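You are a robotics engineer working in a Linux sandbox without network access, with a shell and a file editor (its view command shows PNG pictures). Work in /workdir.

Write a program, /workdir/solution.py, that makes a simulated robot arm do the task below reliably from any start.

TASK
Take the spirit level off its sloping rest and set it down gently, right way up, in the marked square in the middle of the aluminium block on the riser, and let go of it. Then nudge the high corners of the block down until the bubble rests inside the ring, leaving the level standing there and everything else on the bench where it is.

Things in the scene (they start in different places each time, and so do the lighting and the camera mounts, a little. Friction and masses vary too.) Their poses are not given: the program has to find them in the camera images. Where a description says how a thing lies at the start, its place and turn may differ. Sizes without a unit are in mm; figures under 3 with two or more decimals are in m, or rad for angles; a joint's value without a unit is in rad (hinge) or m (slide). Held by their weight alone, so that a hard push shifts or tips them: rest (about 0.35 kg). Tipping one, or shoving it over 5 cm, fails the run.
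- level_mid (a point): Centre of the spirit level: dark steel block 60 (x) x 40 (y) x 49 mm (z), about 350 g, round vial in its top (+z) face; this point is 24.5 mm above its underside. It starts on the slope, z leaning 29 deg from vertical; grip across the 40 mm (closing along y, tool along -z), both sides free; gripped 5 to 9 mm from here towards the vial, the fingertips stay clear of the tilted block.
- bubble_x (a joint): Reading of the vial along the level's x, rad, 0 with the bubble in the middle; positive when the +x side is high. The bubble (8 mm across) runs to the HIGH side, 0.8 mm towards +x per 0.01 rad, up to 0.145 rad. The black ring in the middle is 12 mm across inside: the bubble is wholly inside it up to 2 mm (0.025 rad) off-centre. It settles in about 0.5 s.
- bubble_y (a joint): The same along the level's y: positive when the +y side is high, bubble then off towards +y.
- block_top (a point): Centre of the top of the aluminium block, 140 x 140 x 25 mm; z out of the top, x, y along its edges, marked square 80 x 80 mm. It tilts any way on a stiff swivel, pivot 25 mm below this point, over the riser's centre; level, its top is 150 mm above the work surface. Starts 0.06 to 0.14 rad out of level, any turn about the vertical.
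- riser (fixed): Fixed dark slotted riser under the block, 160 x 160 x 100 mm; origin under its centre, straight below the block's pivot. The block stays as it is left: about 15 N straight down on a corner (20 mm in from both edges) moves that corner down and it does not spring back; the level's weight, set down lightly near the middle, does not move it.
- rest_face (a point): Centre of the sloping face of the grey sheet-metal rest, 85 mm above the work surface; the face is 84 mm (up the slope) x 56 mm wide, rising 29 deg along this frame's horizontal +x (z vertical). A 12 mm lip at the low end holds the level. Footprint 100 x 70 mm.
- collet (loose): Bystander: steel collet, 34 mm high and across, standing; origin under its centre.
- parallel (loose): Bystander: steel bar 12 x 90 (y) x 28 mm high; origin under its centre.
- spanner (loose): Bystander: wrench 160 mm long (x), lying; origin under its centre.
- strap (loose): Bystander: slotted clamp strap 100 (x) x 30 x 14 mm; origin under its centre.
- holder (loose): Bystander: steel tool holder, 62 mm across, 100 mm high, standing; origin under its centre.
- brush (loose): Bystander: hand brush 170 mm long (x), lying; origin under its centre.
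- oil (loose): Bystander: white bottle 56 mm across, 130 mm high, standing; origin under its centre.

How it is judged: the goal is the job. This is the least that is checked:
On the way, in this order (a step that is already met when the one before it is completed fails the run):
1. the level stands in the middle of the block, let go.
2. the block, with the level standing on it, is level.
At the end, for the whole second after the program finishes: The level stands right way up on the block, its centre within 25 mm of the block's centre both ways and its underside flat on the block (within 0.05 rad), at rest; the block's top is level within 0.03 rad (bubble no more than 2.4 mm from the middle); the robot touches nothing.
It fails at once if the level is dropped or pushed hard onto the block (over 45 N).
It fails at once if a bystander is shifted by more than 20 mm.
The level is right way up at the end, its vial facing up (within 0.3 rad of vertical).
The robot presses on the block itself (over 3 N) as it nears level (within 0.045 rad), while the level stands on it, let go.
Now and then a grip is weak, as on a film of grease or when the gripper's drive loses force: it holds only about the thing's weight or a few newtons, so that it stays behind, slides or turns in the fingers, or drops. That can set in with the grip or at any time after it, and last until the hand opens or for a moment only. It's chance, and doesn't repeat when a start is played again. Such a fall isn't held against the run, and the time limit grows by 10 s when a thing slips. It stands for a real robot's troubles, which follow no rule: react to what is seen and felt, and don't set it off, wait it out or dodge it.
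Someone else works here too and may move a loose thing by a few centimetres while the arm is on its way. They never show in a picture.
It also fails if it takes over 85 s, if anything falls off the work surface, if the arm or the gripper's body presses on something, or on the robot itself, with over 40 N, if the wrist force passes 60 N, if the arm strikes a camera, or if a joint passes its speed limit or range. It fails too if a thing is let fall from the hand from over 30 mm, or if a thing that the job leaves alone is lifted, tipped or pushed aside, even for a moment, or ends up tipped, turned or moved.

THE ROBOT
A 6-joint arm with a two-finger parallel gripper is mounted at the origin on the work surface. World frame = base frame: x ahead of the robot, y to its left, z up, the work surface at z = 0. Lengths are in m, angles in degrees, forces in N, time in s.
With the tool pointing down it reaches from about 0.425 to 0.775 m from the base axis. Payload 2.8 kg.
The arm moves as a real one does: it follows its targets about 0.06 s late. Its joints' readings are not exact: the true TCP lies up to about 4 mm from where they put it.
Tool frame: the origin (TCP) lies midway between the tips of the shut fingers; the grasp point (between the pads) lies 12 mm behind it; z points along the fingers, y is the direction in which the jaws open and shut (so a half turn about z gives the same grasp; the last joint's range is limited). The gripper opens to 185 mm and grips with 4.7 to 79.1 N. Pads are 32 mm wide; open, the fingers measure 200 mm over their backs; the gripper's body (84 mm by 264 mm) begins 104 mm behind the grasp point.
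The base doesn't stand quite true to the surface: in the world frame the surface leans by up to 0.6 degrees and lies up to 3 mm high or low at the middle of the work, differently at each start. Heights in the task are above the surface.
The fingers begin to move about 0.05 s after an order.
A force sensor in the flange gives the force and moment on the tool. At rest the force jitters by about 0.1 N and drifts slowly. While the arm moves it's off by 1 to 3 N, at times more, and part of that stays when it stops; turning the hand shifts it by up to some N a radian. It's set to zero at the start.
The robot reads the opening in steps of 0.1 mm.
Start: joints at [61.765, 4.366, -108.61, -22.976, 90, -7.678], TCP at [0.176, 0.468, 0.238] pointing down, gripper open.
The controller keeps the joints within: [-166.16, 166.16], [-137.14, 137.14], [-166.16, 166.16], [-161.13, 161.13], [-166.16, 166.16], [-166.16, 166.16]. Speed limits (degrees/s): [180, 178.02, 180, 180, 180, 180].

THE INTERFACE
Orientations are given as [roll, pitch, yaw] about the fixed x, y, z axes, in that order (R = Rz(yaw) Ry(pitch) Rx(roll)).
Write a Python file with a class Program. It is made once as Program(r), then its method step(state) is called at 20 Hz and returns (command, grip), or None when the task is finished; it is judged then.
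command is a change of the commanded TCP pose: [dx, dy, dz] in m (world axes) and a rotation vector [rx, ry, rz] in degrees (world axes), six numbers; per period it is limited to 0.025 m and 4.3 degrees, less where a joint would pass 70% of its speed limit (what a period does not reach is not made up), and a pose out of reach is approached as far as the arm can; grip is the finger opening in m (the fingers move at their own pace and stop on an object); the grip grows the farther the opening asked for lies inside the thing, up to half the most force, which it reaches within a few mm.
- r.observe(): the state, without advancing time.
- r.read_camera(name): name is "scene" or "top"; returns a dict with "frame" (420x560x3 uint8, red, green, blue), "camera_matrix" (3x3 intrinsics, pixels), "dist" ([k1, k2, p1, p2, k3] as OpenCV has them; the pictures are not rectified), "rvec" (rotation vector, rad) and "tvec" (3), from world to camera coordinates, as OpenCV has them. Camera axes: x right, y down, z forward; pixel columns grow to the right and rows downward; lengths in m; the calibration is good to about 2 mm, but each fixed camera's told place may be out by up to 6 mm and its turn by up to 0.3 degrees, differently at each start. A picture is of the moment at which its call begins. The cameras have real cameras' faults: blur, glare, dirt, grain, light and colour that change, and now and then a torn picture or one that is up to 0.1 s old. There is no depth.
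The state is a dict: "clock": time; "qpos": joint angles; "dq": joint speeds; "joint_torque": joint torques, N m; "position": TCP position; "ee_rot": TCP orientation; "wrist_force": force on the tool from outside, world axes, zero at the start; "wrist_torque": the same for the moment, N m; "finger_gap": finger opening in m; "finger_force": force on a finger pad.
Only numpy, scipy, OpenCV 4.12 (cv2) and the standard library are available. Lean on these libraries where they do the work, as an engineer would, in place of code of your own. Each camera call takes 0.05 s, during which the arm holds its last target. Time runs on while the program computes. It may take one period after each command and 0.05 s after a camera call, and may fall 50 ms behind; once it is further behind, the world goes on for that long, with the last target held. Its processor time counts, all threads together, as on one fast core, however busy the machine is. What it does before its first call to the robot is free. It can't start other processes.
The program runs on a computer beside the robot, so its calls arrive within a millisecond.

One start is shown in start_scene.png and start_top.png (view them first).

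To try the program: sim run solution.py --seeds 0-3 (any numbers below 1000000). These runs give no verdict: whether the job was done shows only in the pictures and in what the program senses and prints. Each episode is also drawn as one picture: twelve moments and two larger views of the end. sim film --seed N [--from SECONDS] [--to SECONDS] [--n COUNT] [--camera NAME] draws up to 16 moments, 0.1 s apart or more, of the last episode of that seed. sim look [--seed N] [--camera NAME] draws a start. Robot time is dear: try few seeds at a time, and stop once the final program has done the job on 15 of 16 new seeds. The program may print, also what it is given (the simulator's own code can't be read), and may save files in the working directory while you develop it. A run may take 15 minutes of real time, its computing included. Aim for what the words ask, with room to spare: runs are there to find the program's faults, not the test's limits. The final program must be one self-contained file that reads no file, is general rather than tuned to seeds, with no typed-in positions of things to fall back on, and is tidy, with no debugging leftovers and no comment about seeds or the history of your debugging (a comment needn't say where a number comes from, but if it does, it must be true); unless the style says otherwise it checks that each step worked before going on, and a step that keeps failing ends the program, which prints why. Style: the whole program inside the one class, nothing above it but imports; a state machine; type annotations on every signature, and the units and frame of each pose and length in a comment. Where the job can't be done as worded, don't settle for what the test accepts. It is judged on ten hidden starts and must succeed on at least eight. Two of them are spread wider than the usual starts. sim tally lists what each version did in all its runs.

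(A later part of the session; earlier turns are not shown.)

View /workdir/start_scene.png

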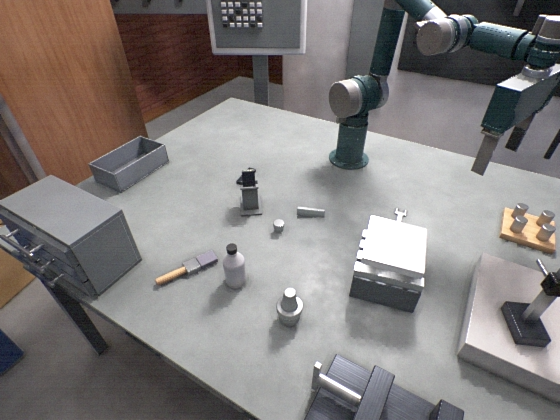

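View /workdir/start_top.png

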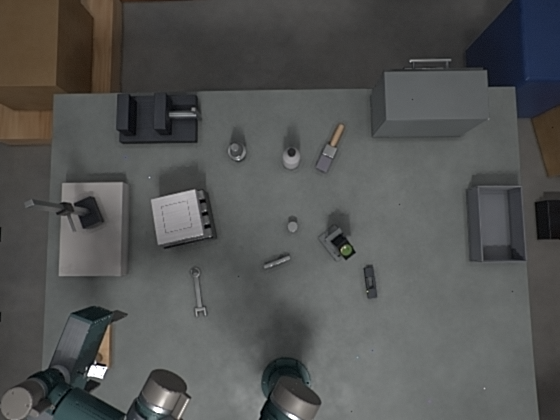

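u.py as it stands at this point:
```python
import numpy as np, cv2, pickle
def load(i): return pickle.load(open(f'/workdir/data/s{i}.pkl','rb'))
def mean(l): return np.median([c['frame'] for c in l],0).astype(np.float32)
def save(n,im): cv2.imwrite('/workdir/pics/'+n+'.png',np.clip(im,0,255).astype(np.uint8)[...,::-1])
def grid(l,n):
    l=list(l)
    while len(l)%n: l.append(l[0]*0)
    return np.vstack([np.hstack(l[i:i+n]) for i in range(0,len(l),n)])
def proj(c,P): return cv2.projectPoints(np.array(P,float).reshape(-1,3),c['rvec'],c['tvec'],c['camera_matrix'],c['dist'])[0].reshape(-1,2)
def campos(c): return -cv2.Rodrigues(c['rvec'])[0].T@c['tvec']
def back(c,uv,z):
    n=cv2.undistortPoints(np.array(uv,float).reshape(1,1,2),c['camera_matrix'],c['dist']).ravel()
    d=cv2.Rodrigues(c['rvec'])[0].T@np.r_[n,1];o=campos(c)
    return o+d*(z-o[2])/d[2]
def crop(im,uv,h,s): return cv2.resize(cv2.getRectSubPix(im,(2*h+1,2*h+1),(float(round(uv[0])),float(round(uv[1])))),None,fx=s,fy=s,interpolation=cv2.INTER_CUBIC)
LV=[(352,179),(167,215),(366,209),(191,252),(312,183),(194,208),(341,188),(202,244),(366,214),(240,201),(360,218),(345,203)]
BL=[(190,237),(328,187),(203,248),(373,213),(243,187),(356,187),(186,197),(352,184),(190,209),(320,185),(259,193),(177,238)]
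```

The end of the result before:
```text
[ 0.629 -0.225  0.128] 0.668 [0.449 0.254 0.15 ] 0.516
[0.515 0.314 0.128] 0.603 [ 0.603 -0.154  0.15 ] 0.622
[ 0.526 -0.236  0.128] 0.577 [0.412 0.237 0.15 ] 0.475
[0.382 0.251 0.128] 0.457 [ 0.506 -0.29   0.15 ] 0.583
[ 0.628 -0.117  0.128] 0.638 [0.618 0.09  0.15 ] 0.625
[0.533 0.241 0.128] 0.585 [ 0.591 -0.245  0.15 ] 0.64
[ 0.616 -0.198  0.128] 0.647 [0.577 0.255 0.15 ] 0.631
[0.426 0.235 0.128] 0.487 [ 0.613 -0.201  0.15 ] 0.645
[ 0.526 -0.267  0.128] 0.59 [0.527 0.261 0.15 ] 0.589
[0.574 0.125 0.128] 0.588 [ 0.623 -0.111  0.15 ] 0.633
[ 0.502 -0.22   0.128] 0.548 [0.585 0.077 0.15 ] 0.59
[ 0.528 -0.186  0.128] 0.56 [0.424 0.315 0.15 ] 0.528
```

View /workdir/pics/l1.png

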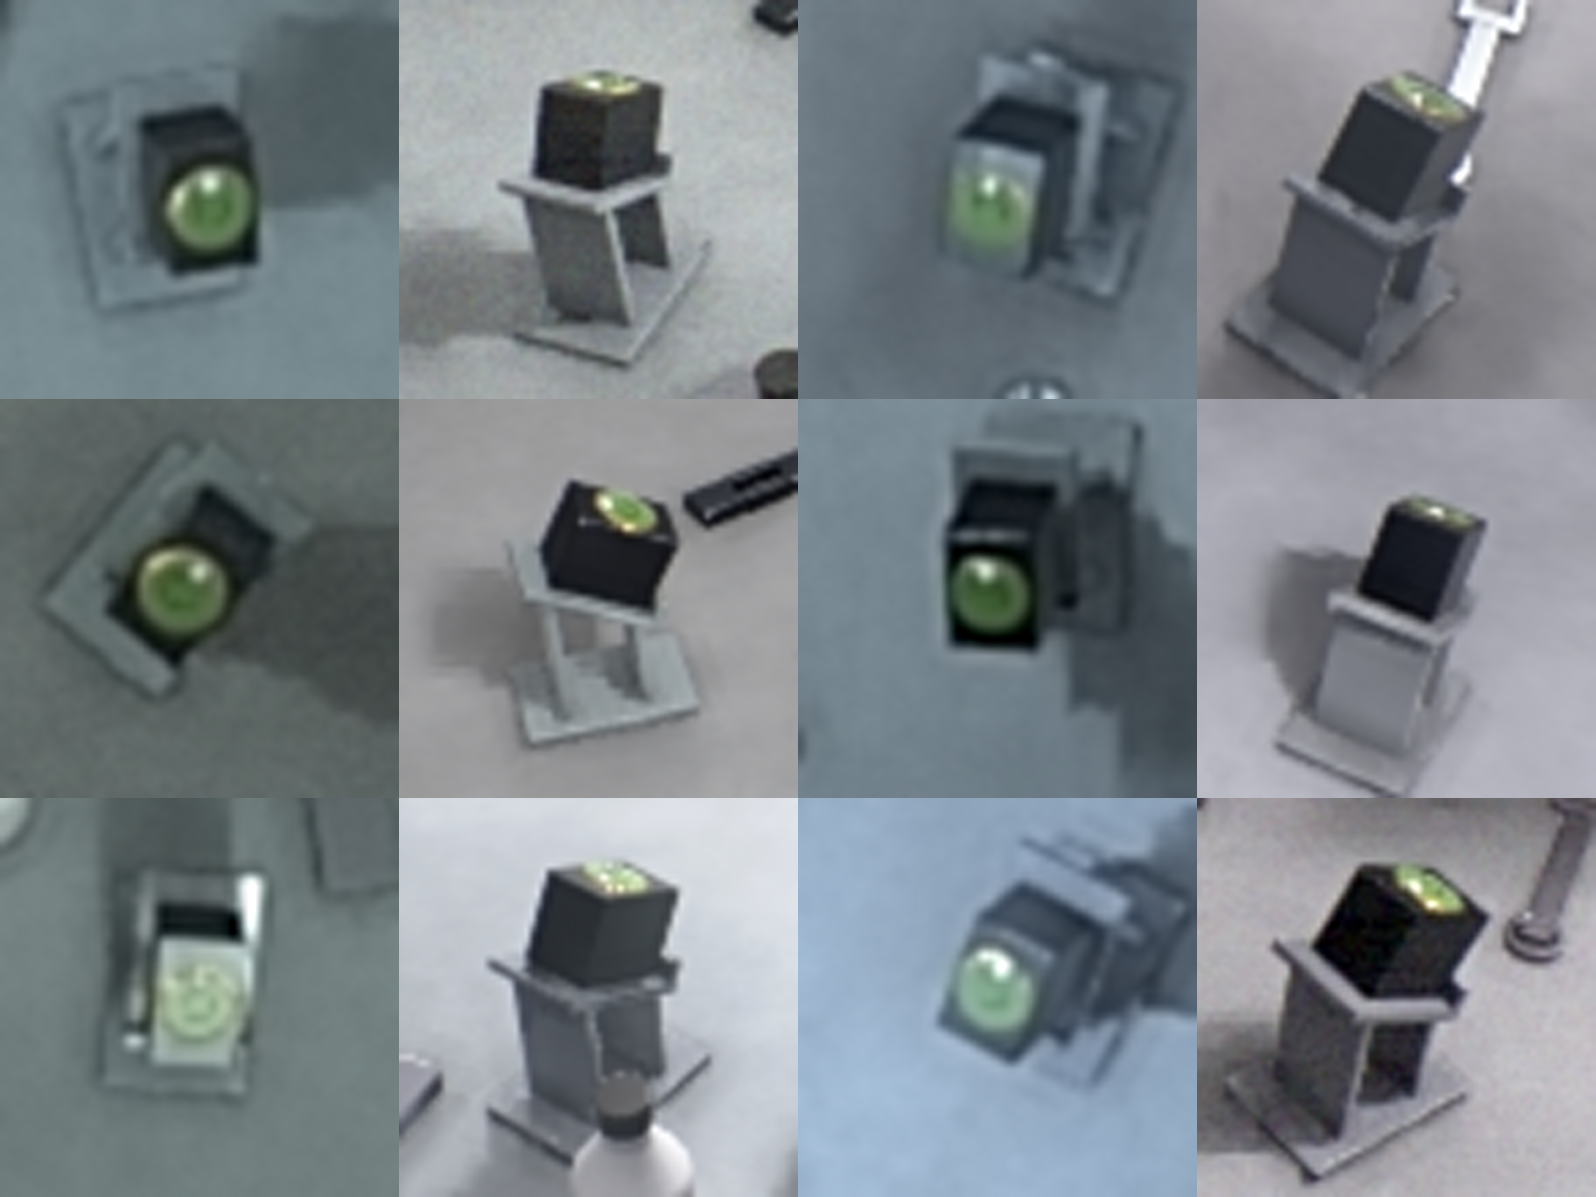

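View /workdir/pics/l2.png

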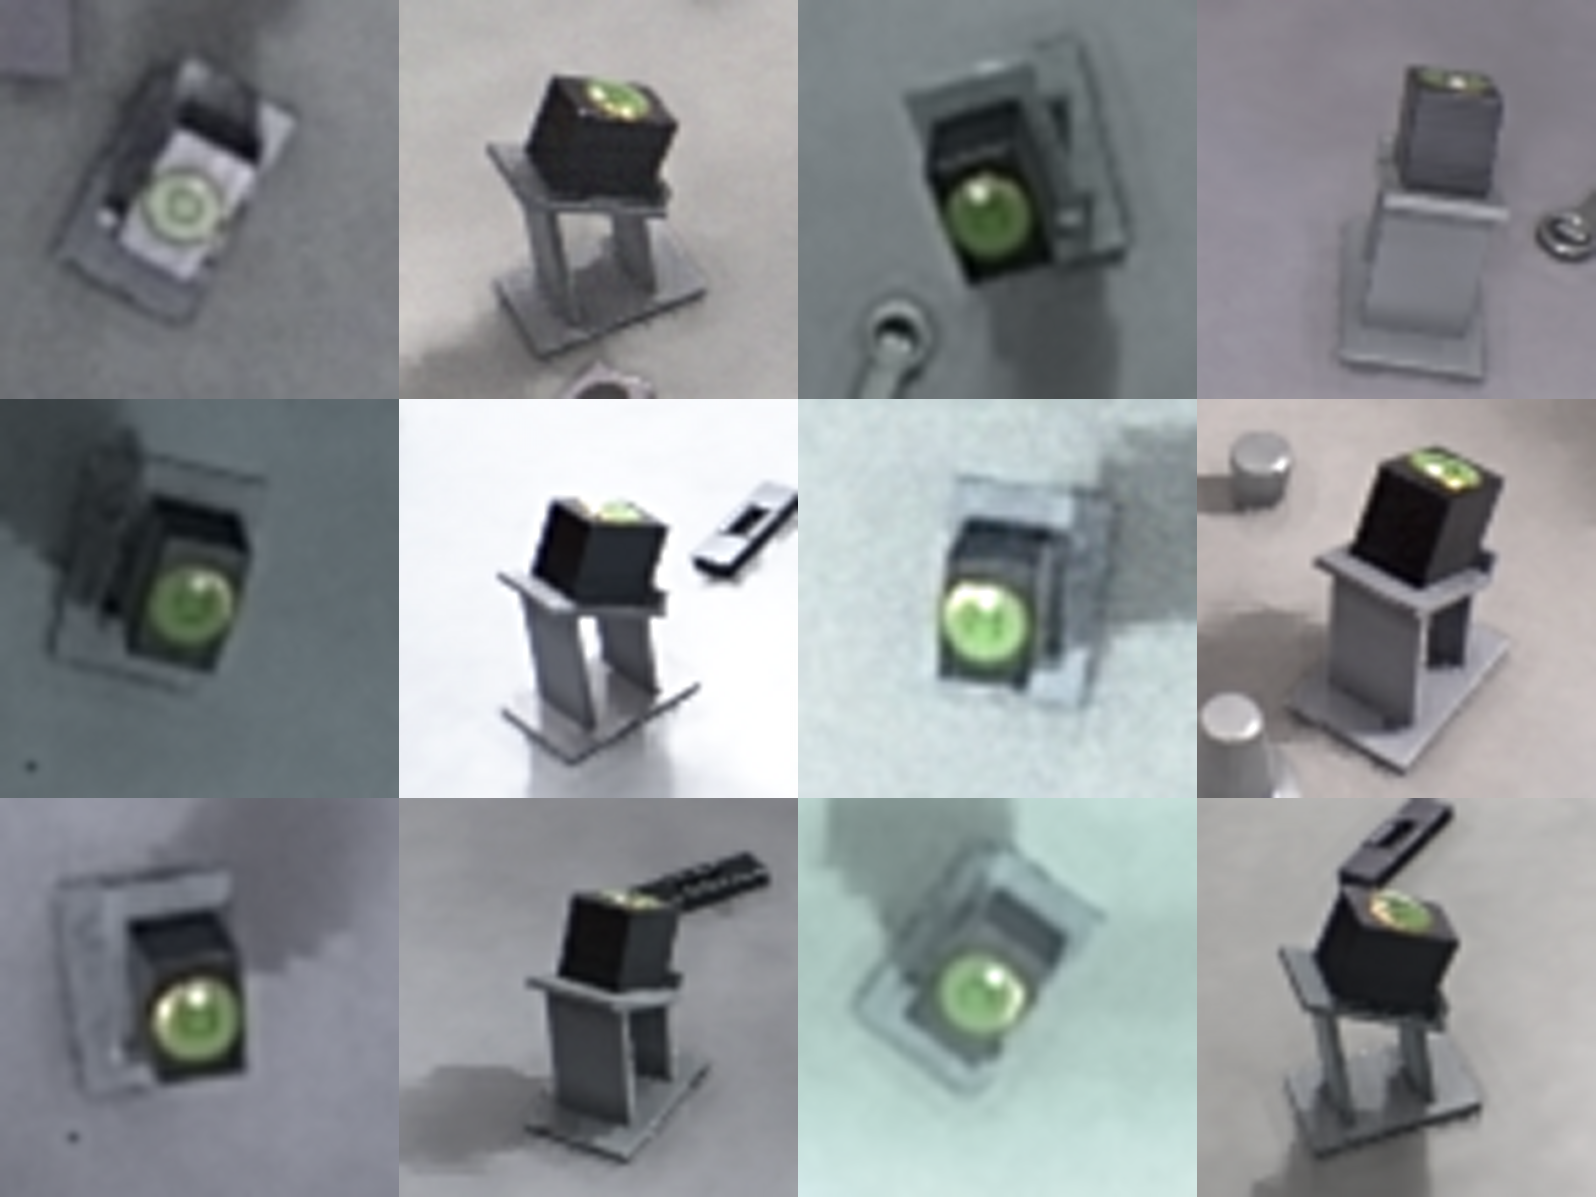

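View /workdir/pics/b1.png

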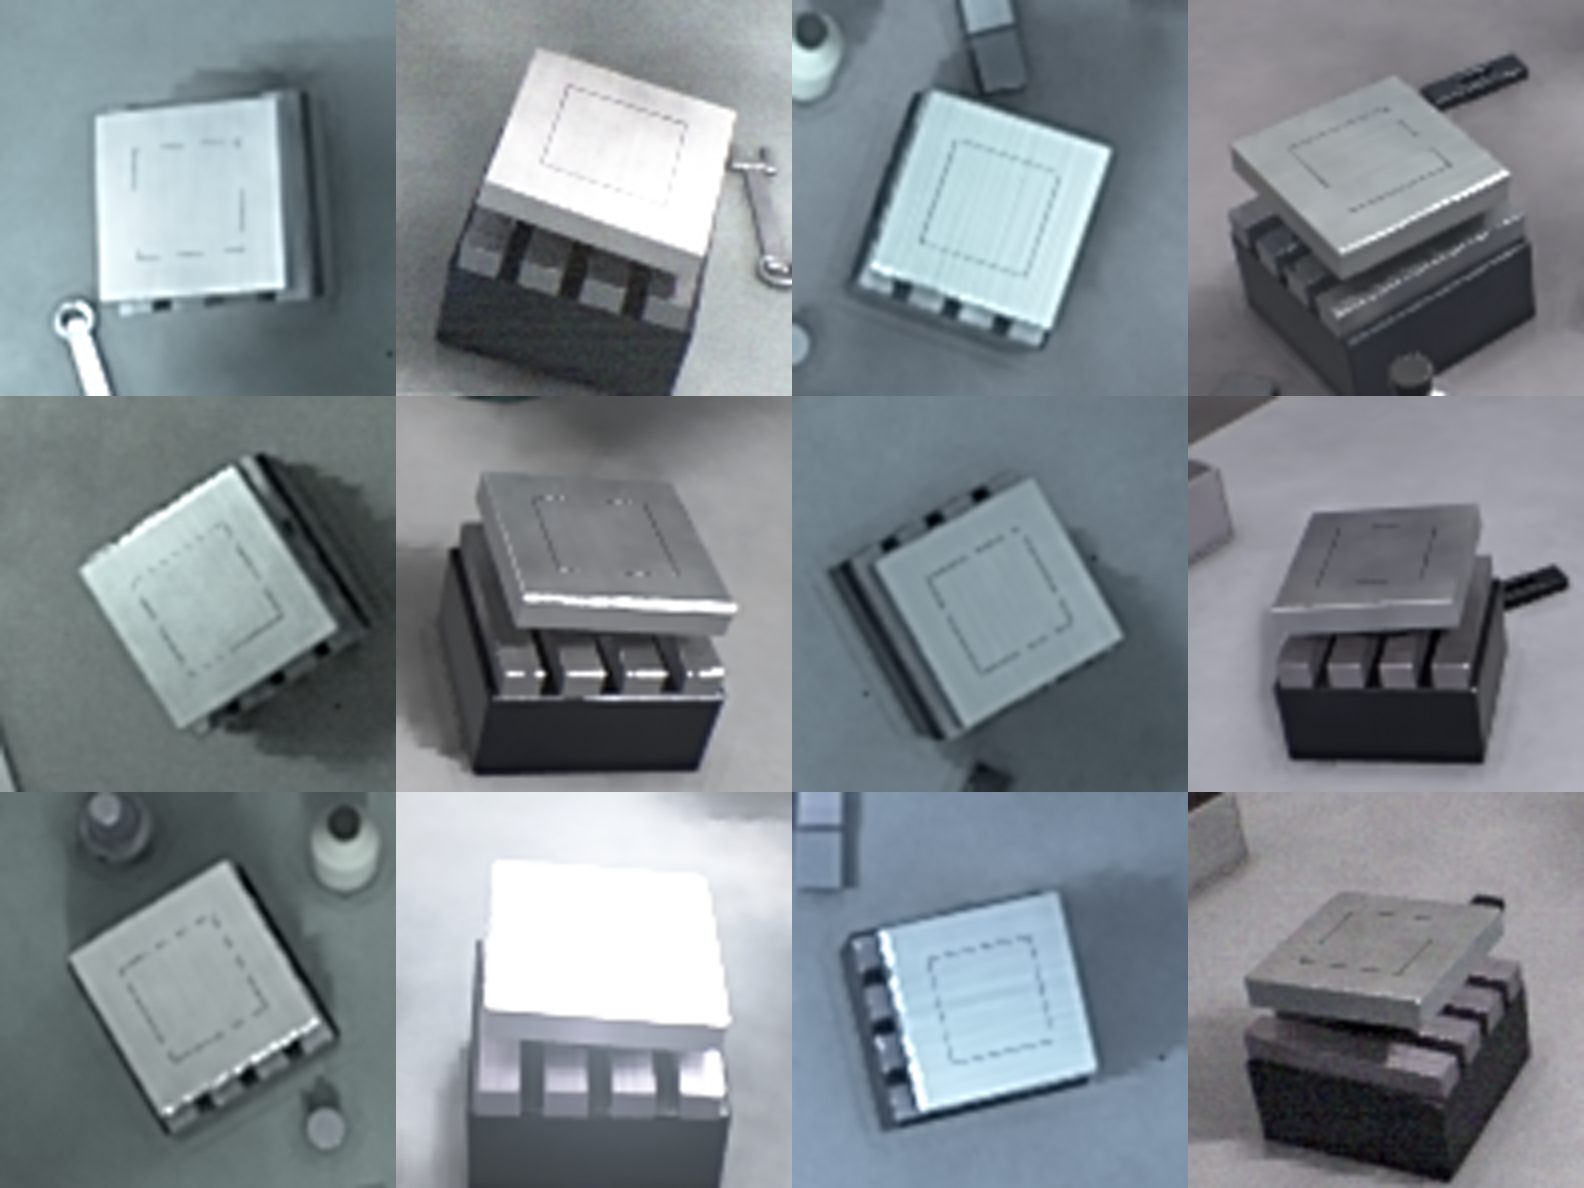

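```bash
cd /workdir; cat > p1.py <<'E'
from u import *
import itertools,time
from scipy.spatial.transform import Rotation as Rot
from scipy.optimize import differential_evolution, minimize
SG=np.array(list(itertools.product((-1,1),repeat=3)),float)
ED=np.array([(i,j) for i in range(8) for j in range(i) if np.abs(SG[i]-SG[j]).sum()==2])
EM=SG[ED].mean(1)
def view(l):
    c=l[0];K=c['camera_matrix'];R=cv2.Rodrigues(c['rvec'])[0]
    m=cv2.initUndistortRectifyMap(K,c['dist'],None,K,(560,420),cv2.CV_32FC1)
    rgb=cv2.remap(mean(l),*m,cv2.INTER_CUBIC)
    g=cv2.GaussianBlur(rgb.mean(2),(0,0),.6)
    G=np.dstack([cv2.Scharr(g,-1,1,0),cv2.Scharr(g,-1,0,1)])/32
    G/=np.sqrt(np.linalg.norm(G,axis=2,keepdims=True)+2)
    return dict(P=K@np.c_[R,c['tvec']],o=-R.T@c['tvec'],rgb=rgb,g=g,G=G)
def pr(v,X):
    h=X@v['P'][:,:3].T+v['P'][:,3];return h[...,:2]/h[...,2:]
def samp(im,uv):
    m=uv.reshape(len(uv),-1,2).astype(np.float32)
    return cv2.remap(im,m,None,cv2.INTER_CUBIC).reshape(uv.shape[:-1]+im.shape[2:])
def edges(v,p,R,h,sh=0):
    h=np.broadcast_to(h,p.shape)
    C=pr(v,p[:,None]+(SG*h[:,None])@R.transpose(0,2,1))+(sh[:,None] if np.ndim(sh) else 0)
    e=np.einsum('ni,nij->nj',v['o']-p,R)
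    vis=(EM*e[:,None]>h[:,None]).any(2)
    return C[:,ED[:,0]],C[:,ED[:,1]],vis
T=np.linspace(.1,.9,9)[:,None]
def score(v,p,R,h,sh=0,w=1):
    a,b,vis=edges(v,p,R,h,sh);d=(b-a)[:,:,None]
    g=samp(v['G'],a[:,:,None]+T*d)
    r=np.abs(g[...,0]*d[...,1]-g[...,1]*d[...,0])-.5*np.abs((g*d).sum(-1))
    return (r.mean(2)*vis*w).sum(1)
def draw(v,boxes,c,hh=30,s=6):
    c=np.round(pr(v,c));im=np.ascontiguousarray(crop(v['rgb'],c,hh,s))
    for p,R,h,sh in boxes:
        a,b,vis=edges(v,p,R,h,sh)
        for x,y in zip(a[vis],b[vis]):
            f=lambda q:tuple(np.round((q-c+hh+.5)*s-.5).astype(int).tolist())
            cv2.line(im,f(x),f(y),(255,0,0),1)
    return im
def de(f,b,pop=20,it=60):
    r=differential_evolution(lambda x:-f(x.T),b,vectorized=True,updating='deferred',popsize=pop,maxiter=it,polish=False,rng=0,tol=1e-3,recombination=.9)
    return r.x,-r.fun
if __name__=='__main__':
  out=[];out2=[]
  for i in range(12):
    d=load(i);V=[view(d['top']),view(d['scene'])]
    p0=back(d['top'][0],LV[i],.122)
    def mk(x):
        R=Rot.from_euler('yz',np.c_[np.full(len(x),-np.radians(29)),x[:,2]]).as_matrix()
        return p0+np.c_[x[:,:2],0*x[:,0]]-R[:,:,2]*.0245,R
    H=np.array([.03,.02,.0245])
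    def f(x):
        p,R=mk(x);return score(V[0],p,R,H)+score(V[1],p,R,H,x[:,3:5])
    t=time.time();x,s=de(f,[(-.006,.006)]*2+[(-3.2,3.2)]+[(-6,6)]*2,40);t=time.time()-t
    def f2(x):
        p,R=mk(x);return score(V[0],p,R,x[:,5:8])+score(V[1],p,R,x[:,5:8],x[:,3:5])
    c=np.r_[x,H];w=np.array([.003,.003,.1,1.5,1.5,.003,.003,.004])
    y,s2=de(f2,np.c_[c-w,c+w]);p,R=mk(y[None])
    def f3(z):
        q=p+z@R[0].T;RR=np.repeat(R,len(z),0);h=np.array([.042,.028,.003])
        return score(V[0],q,RR,h)+score(V[1],q,RR,h,y[None,3:5])
    z,_=de(f3,[(0,.02),(-.008,.008),(-.032,-.02)])
    print(i,(x*[1e3,1e3,57.3,1,1]).round(1),round(s),round(t,2),(y*[1e3,1e3,57.3,1,1,2e3,2e3,2e3]).round(1),(z*1e3).round(1))
    for v,sh in zip(V,(0,y[None,3:5])): out.append(draw(v,[(p,R,y[5:],sh),(p+z@R[0].T,R,np.array([.042,.028,.003]),sh)],p[0],22,6))
  save('fit',grid(out,6))
E
python3 p1.py
```

View /workdir/pics/fit.png

```text
0 [-3.1 -6.  11.5  0.3 -2.9] 1050 0.12 [-4.7 -5.7 10.  -0.2 -2.5 56.9 40.3 51. ] [  6.5  -4.5 -22.4]
1 [ -5.    2.  -13.1  -3.4   0.8] 941 0.1 [ -5.6   1.9 -13.4  -3.3   1.   62.7  38.4  48.7] [  3.7   0.3 -23.7]
2 [  4.5   6.  -39.8   2.6  -1. ] 907 0.12 [  2.5   7.8 -40.2   1.7  -0.9  59.   40.5  47.4] [  1.   -6.8 -22.5]
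3 [-0.6  2.5 -2.5  0.9  0.9] 970 0.12 [ 1.5  2.4 -2.4  1.1  0.7 54.5 40.2 52.2] [  0.    1.  -26.4]
4 [-3.  -1.4 -3.   0.3 -3.5] 1069 0.1 [-2.8 -1.  -3.4  0.2 -3.5 59.8 37.9 49.6] [  1.2   0.7 -24.3]
5 [  2.6   2.  -26.8  -0.7  -3.1] 1138 0.1 [  2.8   1.9 -27.2  -0.6  -3.2  59.1  39.1  49.1] [  2.1   0.1 -23.5]
6 [ -3.4   4.9 -26.1  -0.5  -1.4] 1005 0.11 [ -2.9   5.2 -26.7  -0.4  -1.3  59.4  37.8  50.5] [  5.8   2.  -25. ]
7 [-6.   2.8 17.7  2.5 -2.1] 763 0.14 [-7.5  2.3 16.   2.1 -2.3 56.3 42.5 53.6] [  0.6   2.9 -27.3]
8 [-4.2  2.8 -9.9 -0.6  0.4] 1035 0.1 [ -3.9   2.9 -10.6  -0.6   0.5  59.   39.1  49.8] [  6.4   0.4 -25.3]
9 [  6.    3.5 174.9  -2.6   1. ] 845 0.22 [  7.3   3.7 175.4  -1.6  -0.5  66.   41.2  44.3] [ 17.6   6.  -20. ]
10 [-6.   0.5  8.8  0.9 -1.1] 927 0.14 [-9.   0.1  7.8  0.5 -0.6 60.  39.5 47.6] [  0.   -2.  -25.7]
11 [ -0.2   6.  -35.7  -2.5   0.8] 865 0.14 [  0.3   6.5 -35.7  -2.7   0.9  58.7  41.   52.5] [  5.6   2.4 -22.9]
```

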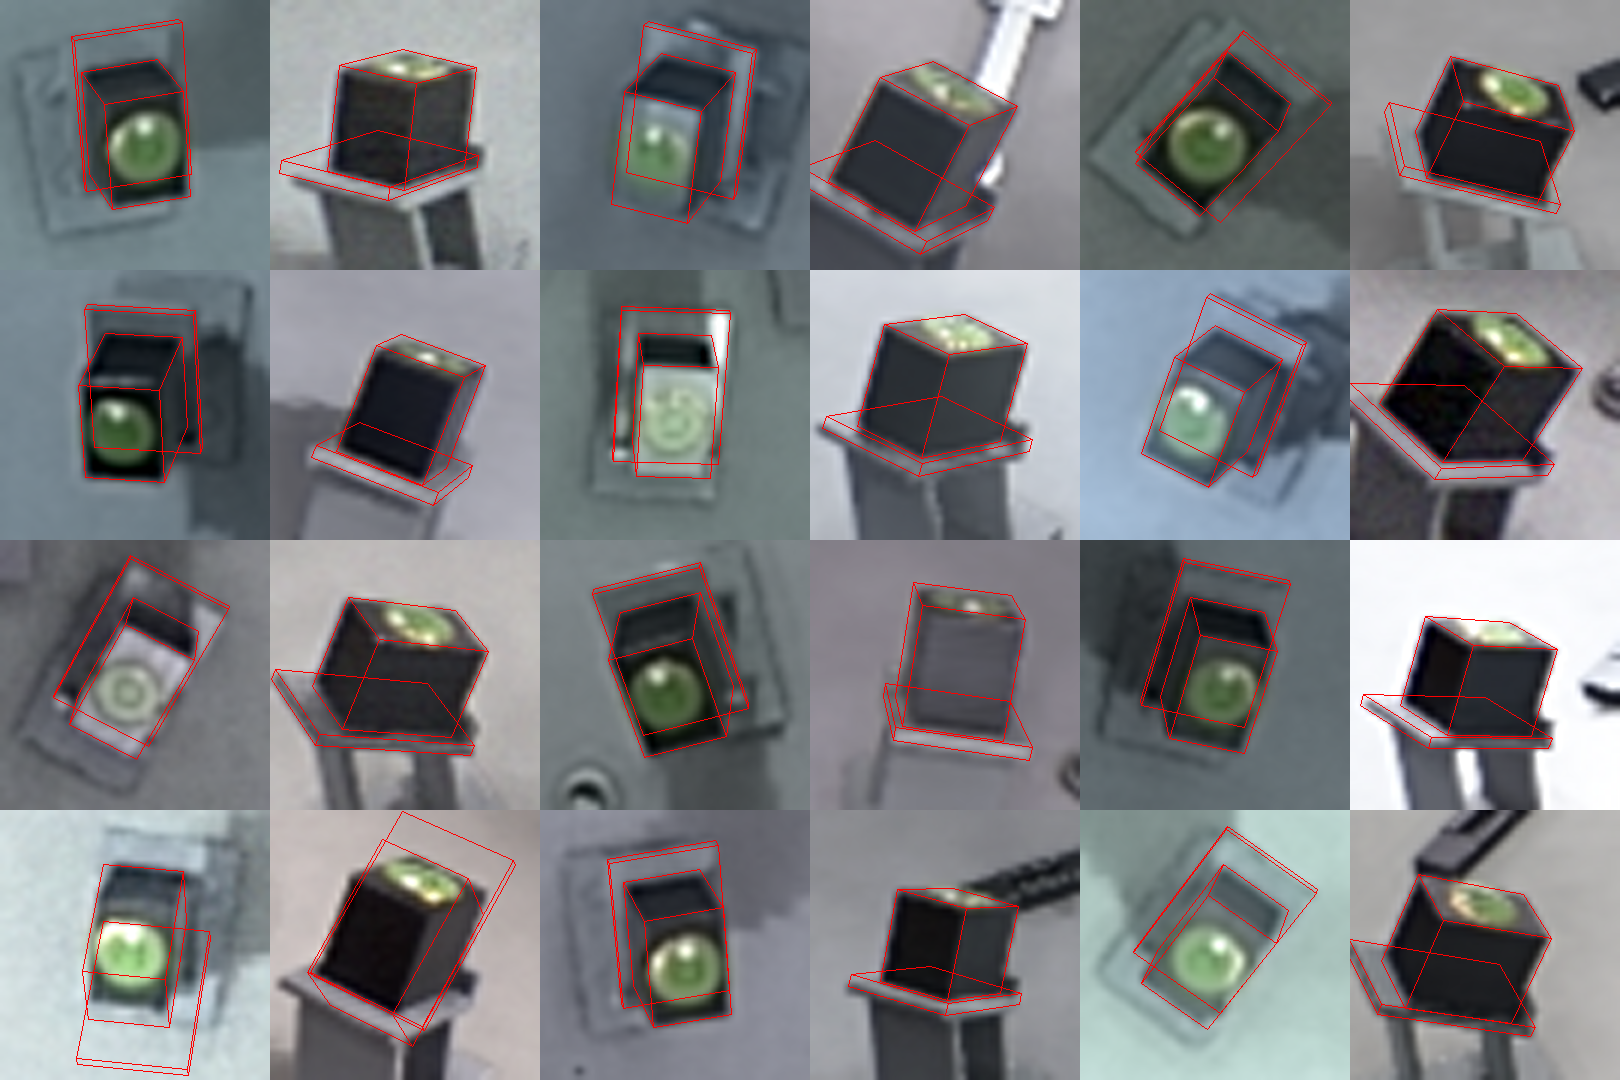

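```bash
cd /workdir; cat > p2.py <<'E'
from p1 import *
def green(v):
    c=cv2.GaussianBlur(v['rgb'],(0,0),.8);c=c/np.median(c[120:300,130:430].reshape(-1,3),0)
    return (np.minimum(c[...,1]-c[...,2],2*(c[...,1]-c[...,0])))/(c.mean(2)+.3)
def plan(v,im,z,st=.003):
    X=np.stack(np.meshgrid(np.arange(.15,.92,st),np.arange(-.55,.55,st),[z],indexing='ij'),-1)[:,:,0]
    return X,samp(im,pr(v,X))
def find_vial(V):
    X,g=plan(V[0],green(V[0]),.125)
    s=cv2.GaussianBlur(g,(0,0),3)-cv2.GaussianBlur(g,(0,0),9)
    i=np.unravel_index(s.argmax(),s.shape);o=np.linalg.norm(X-X[i],axis=2)>.05
    return X[i],s[i],s[o].max()
H=np.array([.03,.02,.0245])
def find_level(V,p0):
    def mk(x):
        R=Rot.from_euler('yz',np.c_[np.full(len(x),-np.radians(29)),x[:,2]]).as_matrix()
        return p0+np.c_[x[:,:2],0*x[:,0]]-R[:,:,2]*.0245,R
    def f(x):
        p,R=mk(x);return score(V[0],p,R,H)+score(V[1],p,R,H,x[:,3:5])
    rs=[de(f,[(-.005,.005)]*2+[(a-.9,a+.9)]+[(-6,6)]*2,20) for a in np.arange(4)*np.pi/2]
    x,s=max(rs,key=lambda r:r[1]);p,R=mk(x[None])
    return p[0],R[0],x,[round(r[1]) for r in rs]
HB=np.array([.07,.07,.0125]);HR=np.array([.08,.08,.04])
def bmk(x):
    Rz=Rot.from_euler('z',x[:,2]);R=(Rot.from_rotvec(np.c_[x[:,3:5],0*x[:,0]])*Rz).as_matrix()
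    o=np.c_[x[:,:2],0*x[:,0]]
    return o+[0,0,.125]+.0125*R[:,:,2],R,o+[0,0,.04],Rz.as_matrix()
def find_block(V,sh):
    X,g=plan(V[0],np.log(V[0]['g']+15),.15)
    u,w=np.mgrid[-38:39,-38:39]*.003;S=[];A=np.radians(np.arange(0,90,5))
    for a in A:
        r=[]
        for b in a+np.arange(4)*np.pi/2:
            n=u*np.cos(b)+w*np.sin(b)-.07;t=-u*np.sin(b)+w*np.cos(b)
            k=-n*np.exp(-.5*(n/.003)**2)*(abs(t)<.065);k/=abs(k).sum()
            r.append(np.tanh(cv2.filter2D(g,-1,k)*8))
        S.append(np.sum(r,0))
    S=np.array(S);i=np.unravel_index(S.argmax(),S.shape);c=X[i[1:]];o=np.linalg.norm(X-c,axis=2)>.1
    def f(x):
        p,R,q,Q=bmk(x);return sum(score(v,p,R,HB,s)+.5*score(v,q,Q,HR,s) for v,s in zip(V,(0,x[:,5:7])))
    m=np.r_[c[:2],A[i[0]],0,0,sh];w=np.array([.008,.008,.08,.15,.15,2.5,2.5])
    x,s=de(f,np.c_[m-w,m+w],15)
    return x,(S[i],S.max(0)[o].max(),s)
if __name__=='__main__':
  out=[];np.set_printoptions(precision=3,suppress=True,linewidth=200)
  for i in range(12):
    d=load(i);V=[view(d['top']),view(d['scene'])]
    p0,a,b=find_vial(V);p,R,x,s=find_level(V,p0);t=time.process_time()
    y,k=find_block(V,x[3:5]);print(i,np.r_[a,b],x,s,y,np.array(k),round(time.process_time()-t,2))
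    p,R,q,Q=bmk(y[None])
    for v,sh in zip(V,(0,y[None,5:7])): out.append(draw(v,[(p,R,HB,sh),(q,Q,HR,sh)],p[0]-[0,0,.03],48,3))
  save('fit',grid(out,6))
E
python3 p2.py
cat > ex1.py <<'E'
import sys;sys.path.insert(0,'/workdir')
E
sed -e '/^from u import/d' -e '/^if __name__/,$d' u.py >>ex1.py; sed -e '/^from u import/d' -e '/^if __name__/,$d' p1.py >>ex1.py; sed -e '/^from p1 import/d' -e '/^if __name__/,$d' p2.py >>ex1.py
cat >> ex1.py <<'E'
FL=np.diag([1.,-1,-1]);Z=np.array([0,0,1.])
class Program:
    def __init__(s,r): s.r=r;s.g=None;s.log=[];s.pics=[];s.tag='';s.grip=.185
    def step(s,st):
        s.st=st
        if s.g is None:
            s.p=st['position'].copy();s.R=Rot.from_euler('xyz',st['ee_rot'],degrees=True).as_matrix();s.g=s.run()
        s.log.append(dict(st,tag=s.tag,cmd=s.p.copy()))
        try: return next(s.g),s.grip
        except StopIteration:
            pickle.dump((s.log,s.pics),open('data/e_%.6f.pkl'%s.pics[0]['top'][0]['tvec'][0],'wb'))
    def look(s):
        d={c:[s.r.read_camera(c) for _ in range(3)] for c in('top','scene')};d['st']=s.st;d['tag']=s.tag;s.pics.append(d)
        return [view(d['top']),view(d['scene'])]
    def to(s,p,R):
        c=np.r_[p-s.p,Rot.from_matrix(R@s.R.T).as_rotvec(degrees=True)];s.p=p;s.R=R;return c
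    def move(s,p,R=None,v=.3):
        R=s.R if R is None else R;p0,R0=s.p,s.R;w=Rot.from_matrix(R@R0.T).as_rotvec()
        n=int(max(np.linalg.norm(p-p0)/v,np.linalg.norm(w)/1.,.25)*30)
        for k in range(1,n+1):
            u=.5-.5*np.cos(np.pi*k/n);yield s.to(p0+u*(p-p0),Rot.from_rotvec(u*w).as_matrix()@R0)
    def wait(s,t):
        for _ in range(int(t*20)): yield np.zeros(6)
    def touch(s,v,F):
        yield from s.wait(.3);f0=s.st['wrist_force'][2]
        for _ in range(150):
            if s.st['wrist_force'][2]-f0>F: break
            yield s.to(s.p-Z*v/20,s.R)
    def run(s):
        V=s.look();p,R,x,_=find_level(V,find_vial(V)[0]);y,_=find_block(V,x[3:5]);print(p,x,y)
        bp,bR,_,bQ=[a[0] for a in bmk(y[None])];top=bp+.0125*bR[:,2]
        s.grip=.09;g=p-.005*R[:,2]
        yield from s.move(s.p+.05*Z)
        h=g+.08*R[:,2]
        yield from s.move(np.r_[h[:2],.28],R@FL);yield from s.move(h);yield from s.wait(.3);s.tag='hover';s.look()
        yield from s.move(g,v=.08);yield from s.wait(.3);s.tag='close';s.look();s.grip=.03;yield from s.wait(1.5)
        s.tag='lift';yield from s.move(s.p+.02*Z,v=.05);yield from s.wait(.4);s.look();s.tag='carry'
        yield from s.move(np.r_[s.p[:2],.21]);yield from s.move(top+.05*bR[:,2],bR@FL);yield from s.move(top+.032*bR[:,2]);yield from s.wait(.3);s.look()
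        s.tag='place';yield from s.touch(.008,3);yield from s.wait(.4);s.tag='open';s.grip=.08;yield from s.wait(.8)
        yield from s.move(s.p+.08*Z);s.grip=0
        a=np.arctan2(top[1],top[0]);a+=.55*np.sign(a);park=np.array([.5*np.cos(a),.5*np.sin(a),.26])
        yield from s.move(park,bQ@FL);yield from s.wait(.3);s.look()
        cs=[bR@np.array([i,j,0])*.05 for i,j in((1,1),(1,-1),(-1,-1),(-1,1))];cs.sort(key=lambda c:c[2]);zs=[]
        for k,c in enumerate(cs+[cs[2]]):
            s.tag='go'
            yield from s.move(np.r_[(top+c)[:2],.225]);yield from s.move(top+c+.01*Z);s.tag='touch%d'%k
            yield from s.touch(.005,2);yield from s.wait(.3);zs.append(s.st['position'][2]);print(top+c,s.st['position'],s.st['wrist_force'])
            if k>=3:
                s.tag='push%d'%k
                while s.st['position'][2]>np.mean(zs[:4])-.0015 and s.st['wrist_force'][2]<32: yield s.to(s.p-Z*.0003,s.R)
                yield from s.wait(.4);s.look()
                for _ in range(15): yield s.to(s.p+Z*.0002,s.R)
            s.tag='go';yield from s.move(np.r_[s.p[:2],.225])
            if k>=3: yield from s.move(park);yield from s.wait(.3);s.look()
E
time sim run ex1.py --seeds 0-1
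```

View /workdir/pics/fit.png

```text
0 [0.128 0.055] [ 0.005  0.004  0.199  0.077 -2.02 ] [1050, 559, 500, 581] [ 0.446  0.258  0.105 -0.122  0.064 -0.362 -3.035] [   3.718    2.546 4112.468] 0.45
1 [0.146 0.047] [ 0.003 -0.003 -0.229 -3.422  1.863] [939, 438, 537, 440] [ 0.597 -0.156  1.252 -0.054 -0.036 -2.783  2.697] [   3.933    2.605 4031.749] 0.49
2 [0.159 0.088] [ 0.004  0.001 -0.703  1.591 -0.144] [912, 459, 464, 911] [ 0.411  0.23   0.573 -0.052 -0.07   0.884 -1.152] [   3.819    3.322 3615.912] 0.46
3 [0.188 0.101] [ 0.003 -0.    -0.041  1.094  1.788] [969, 477, 619, 500] [ 0.5   -0.295  0.519  0.081  0.016  0.73   1.799] [   3.794    2.818 3281.569] 0.42
4 [0.079 0.052] [0.003 0.005 1.636 5.481 4.643] [354, 414, 389, 331] [ 0.623  0.09   0.503 -0.072 -0.141  2.983  6.758] [   3.958    2.622 2860.588] 0.44
5 [0.1   0.055] [ 0.005 -0.001 -0.469 -0.753 -2.096] [1136, 577, 492, 793] [ 0.583 -0.244  0.21   0.086  0.004 -1.956 -0.405] [   3.856    2.873 3605.415] 0.46
6 [0.081 0.057] [ 0.002  0.005 -0.556  1.834 -2.283] [457, 423, 414, 379] [ 0.584  0.255  0.781  0.092  0.027 -0.622 -1.011] [   3.858    2.57  3518.138] 0.44
7 [0.177 0.092] [ 0.003 -0.001  0.309  2.503 -0.513] [768, 407, 547, 492] [ 0.609 -0.2    1.42  -0.027 -0.073  1.949 -0.076] [   3.664    3.098 3261.489] 0.41
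8 [0.133 0.076] [ 0.003 -0.003 -0.171 -0.586  1.223] [1034, 537, 450, 597] [ 0.525  0.263  0.242  0.047  0.136 -1.383  1.068] [   3.85     2.187 3436.866] 0.45
9 [0.163 0.05 ] [ 0.005  0.002 -0.103  0.688 -2.514] [1165, 635, 718, 702] [ 0.62  -0.113  0.178 -0.06   0.047  1.349 -1.187] [   3.516    2.435 3866.281] 0.43
10 [0.164 0.055] [0.004 0.003 0.14  0.288 0.167] [992, 577, 478, 475] [ 0.596  0.081  0.933 -0.038 -0.112 -0.529  1.108] [   3.727    2.452 4222.511] 0.49
11 [0.1   0.064] [ 0.    -0.005 -0.627 -2.787  1.535] [867, 415, 439, 850] [ 0.42   0.318  0.185 -0.099  0.018 -2.831  1.801] [   3.178    2.407 3382.497] 0.45
seed 0: ran (52.6 s, 1.0 s of it while the program computed)
  peaks (forces smoothed over 0.04 s; joint_speed as a share of its limit): {'wrist_N': 43.02, 'joint_speed': 0.43}
  printed:
    [ 0.63760209 -0.22869818  0.10357182] [ 0.00497073  0.00389465  0.20407441  0.01891681 -2.07763915] [ 0.44634431  0.25778015  0.10460642 -0.12191664  0.05941089 -0.29625901
     -3.00690939]
    [0.49205381 0.31519754 0.1404559 ] [0.49242699 0.31577752 0.14304629] [ 2.73568085 -5.03773808  3.9211722 ]
    [0.39281344 0.30519307 0.14761552] [0.39321553 0.30577739 0.15115892] [ 1.98664945 -2.68578997  4.50133656]
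    [0.50283661 0.2164444  0.15192535] [0.50329512 0.21694392 0.1529953 ] [ 3.3144294  -4.07139588  3.78883328]
    [0.40359625 0.20643993 0.15908497] [0.40382529 0.20691812 0.16116091] [ 1.57221617 -6.24750915  4.6096401 ]
    [0.50283661 0.2164444  0.15192535] [0.50325783 0.2170228  0.15079052] [ 2.79960149 -4.45407918  4.00573537]
seed 1: ran (57.53 s, 0.98 s of it while the program computed)
  peaks (forces smoothed over 0.04 s; joint_speed as a share of its limit): {'wrist_N': 22.01, 'joint_speed': 0.52}
  printed:
    [0.5218351  0.31402202 0.10357182] [ 3.24815058e-03 -3.36541894e-03 -2.21765998e-01 -3.39885239e+00
      1.77038972e+00] [ 0.59746319 -0.15585098  1.25367152 -0.05571171 -0.04085329 -2.70468959
      2.66902362]
    [ 0.56462608 -0.09149489  0.14512503] [ 0.56502616 -0.09102762  0.14068486] [-1.96449026  3.08409261  4.84807669]
    [ 0.53336041 -0.18639656  0.14914125] [ 0.53370515 -0.18607462  0.1488917 ] [-1.73188243  0.05803171  3.17367826]
    [ 0.65952494 -0.12252204  0.15073947] [ 0.65990783 -0.1222624   0.14460344] [-1.42634621  0.3517219   3.83716511]
    [ 0.62825927 -0.21742371  0.15475569] [ 0.62871653 -0.21701362  0.1526549 ] [-0.30788959  0.7801715   3.01603772]
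    [ 0.65952494 -0.12252204  0.15073947] [ 0.65993285 -0.12224307  0.14318069] [-1.71989349  0.52314066  3.89418999]
seed 0 drawn, picture: /workdir/pics/film_14_0.png
seed 1 drawn, picture: /workdir/pics/film_14_1.png
2 run

real	0m41.643s
user	0m0.028s
sys	0m0.000s
```

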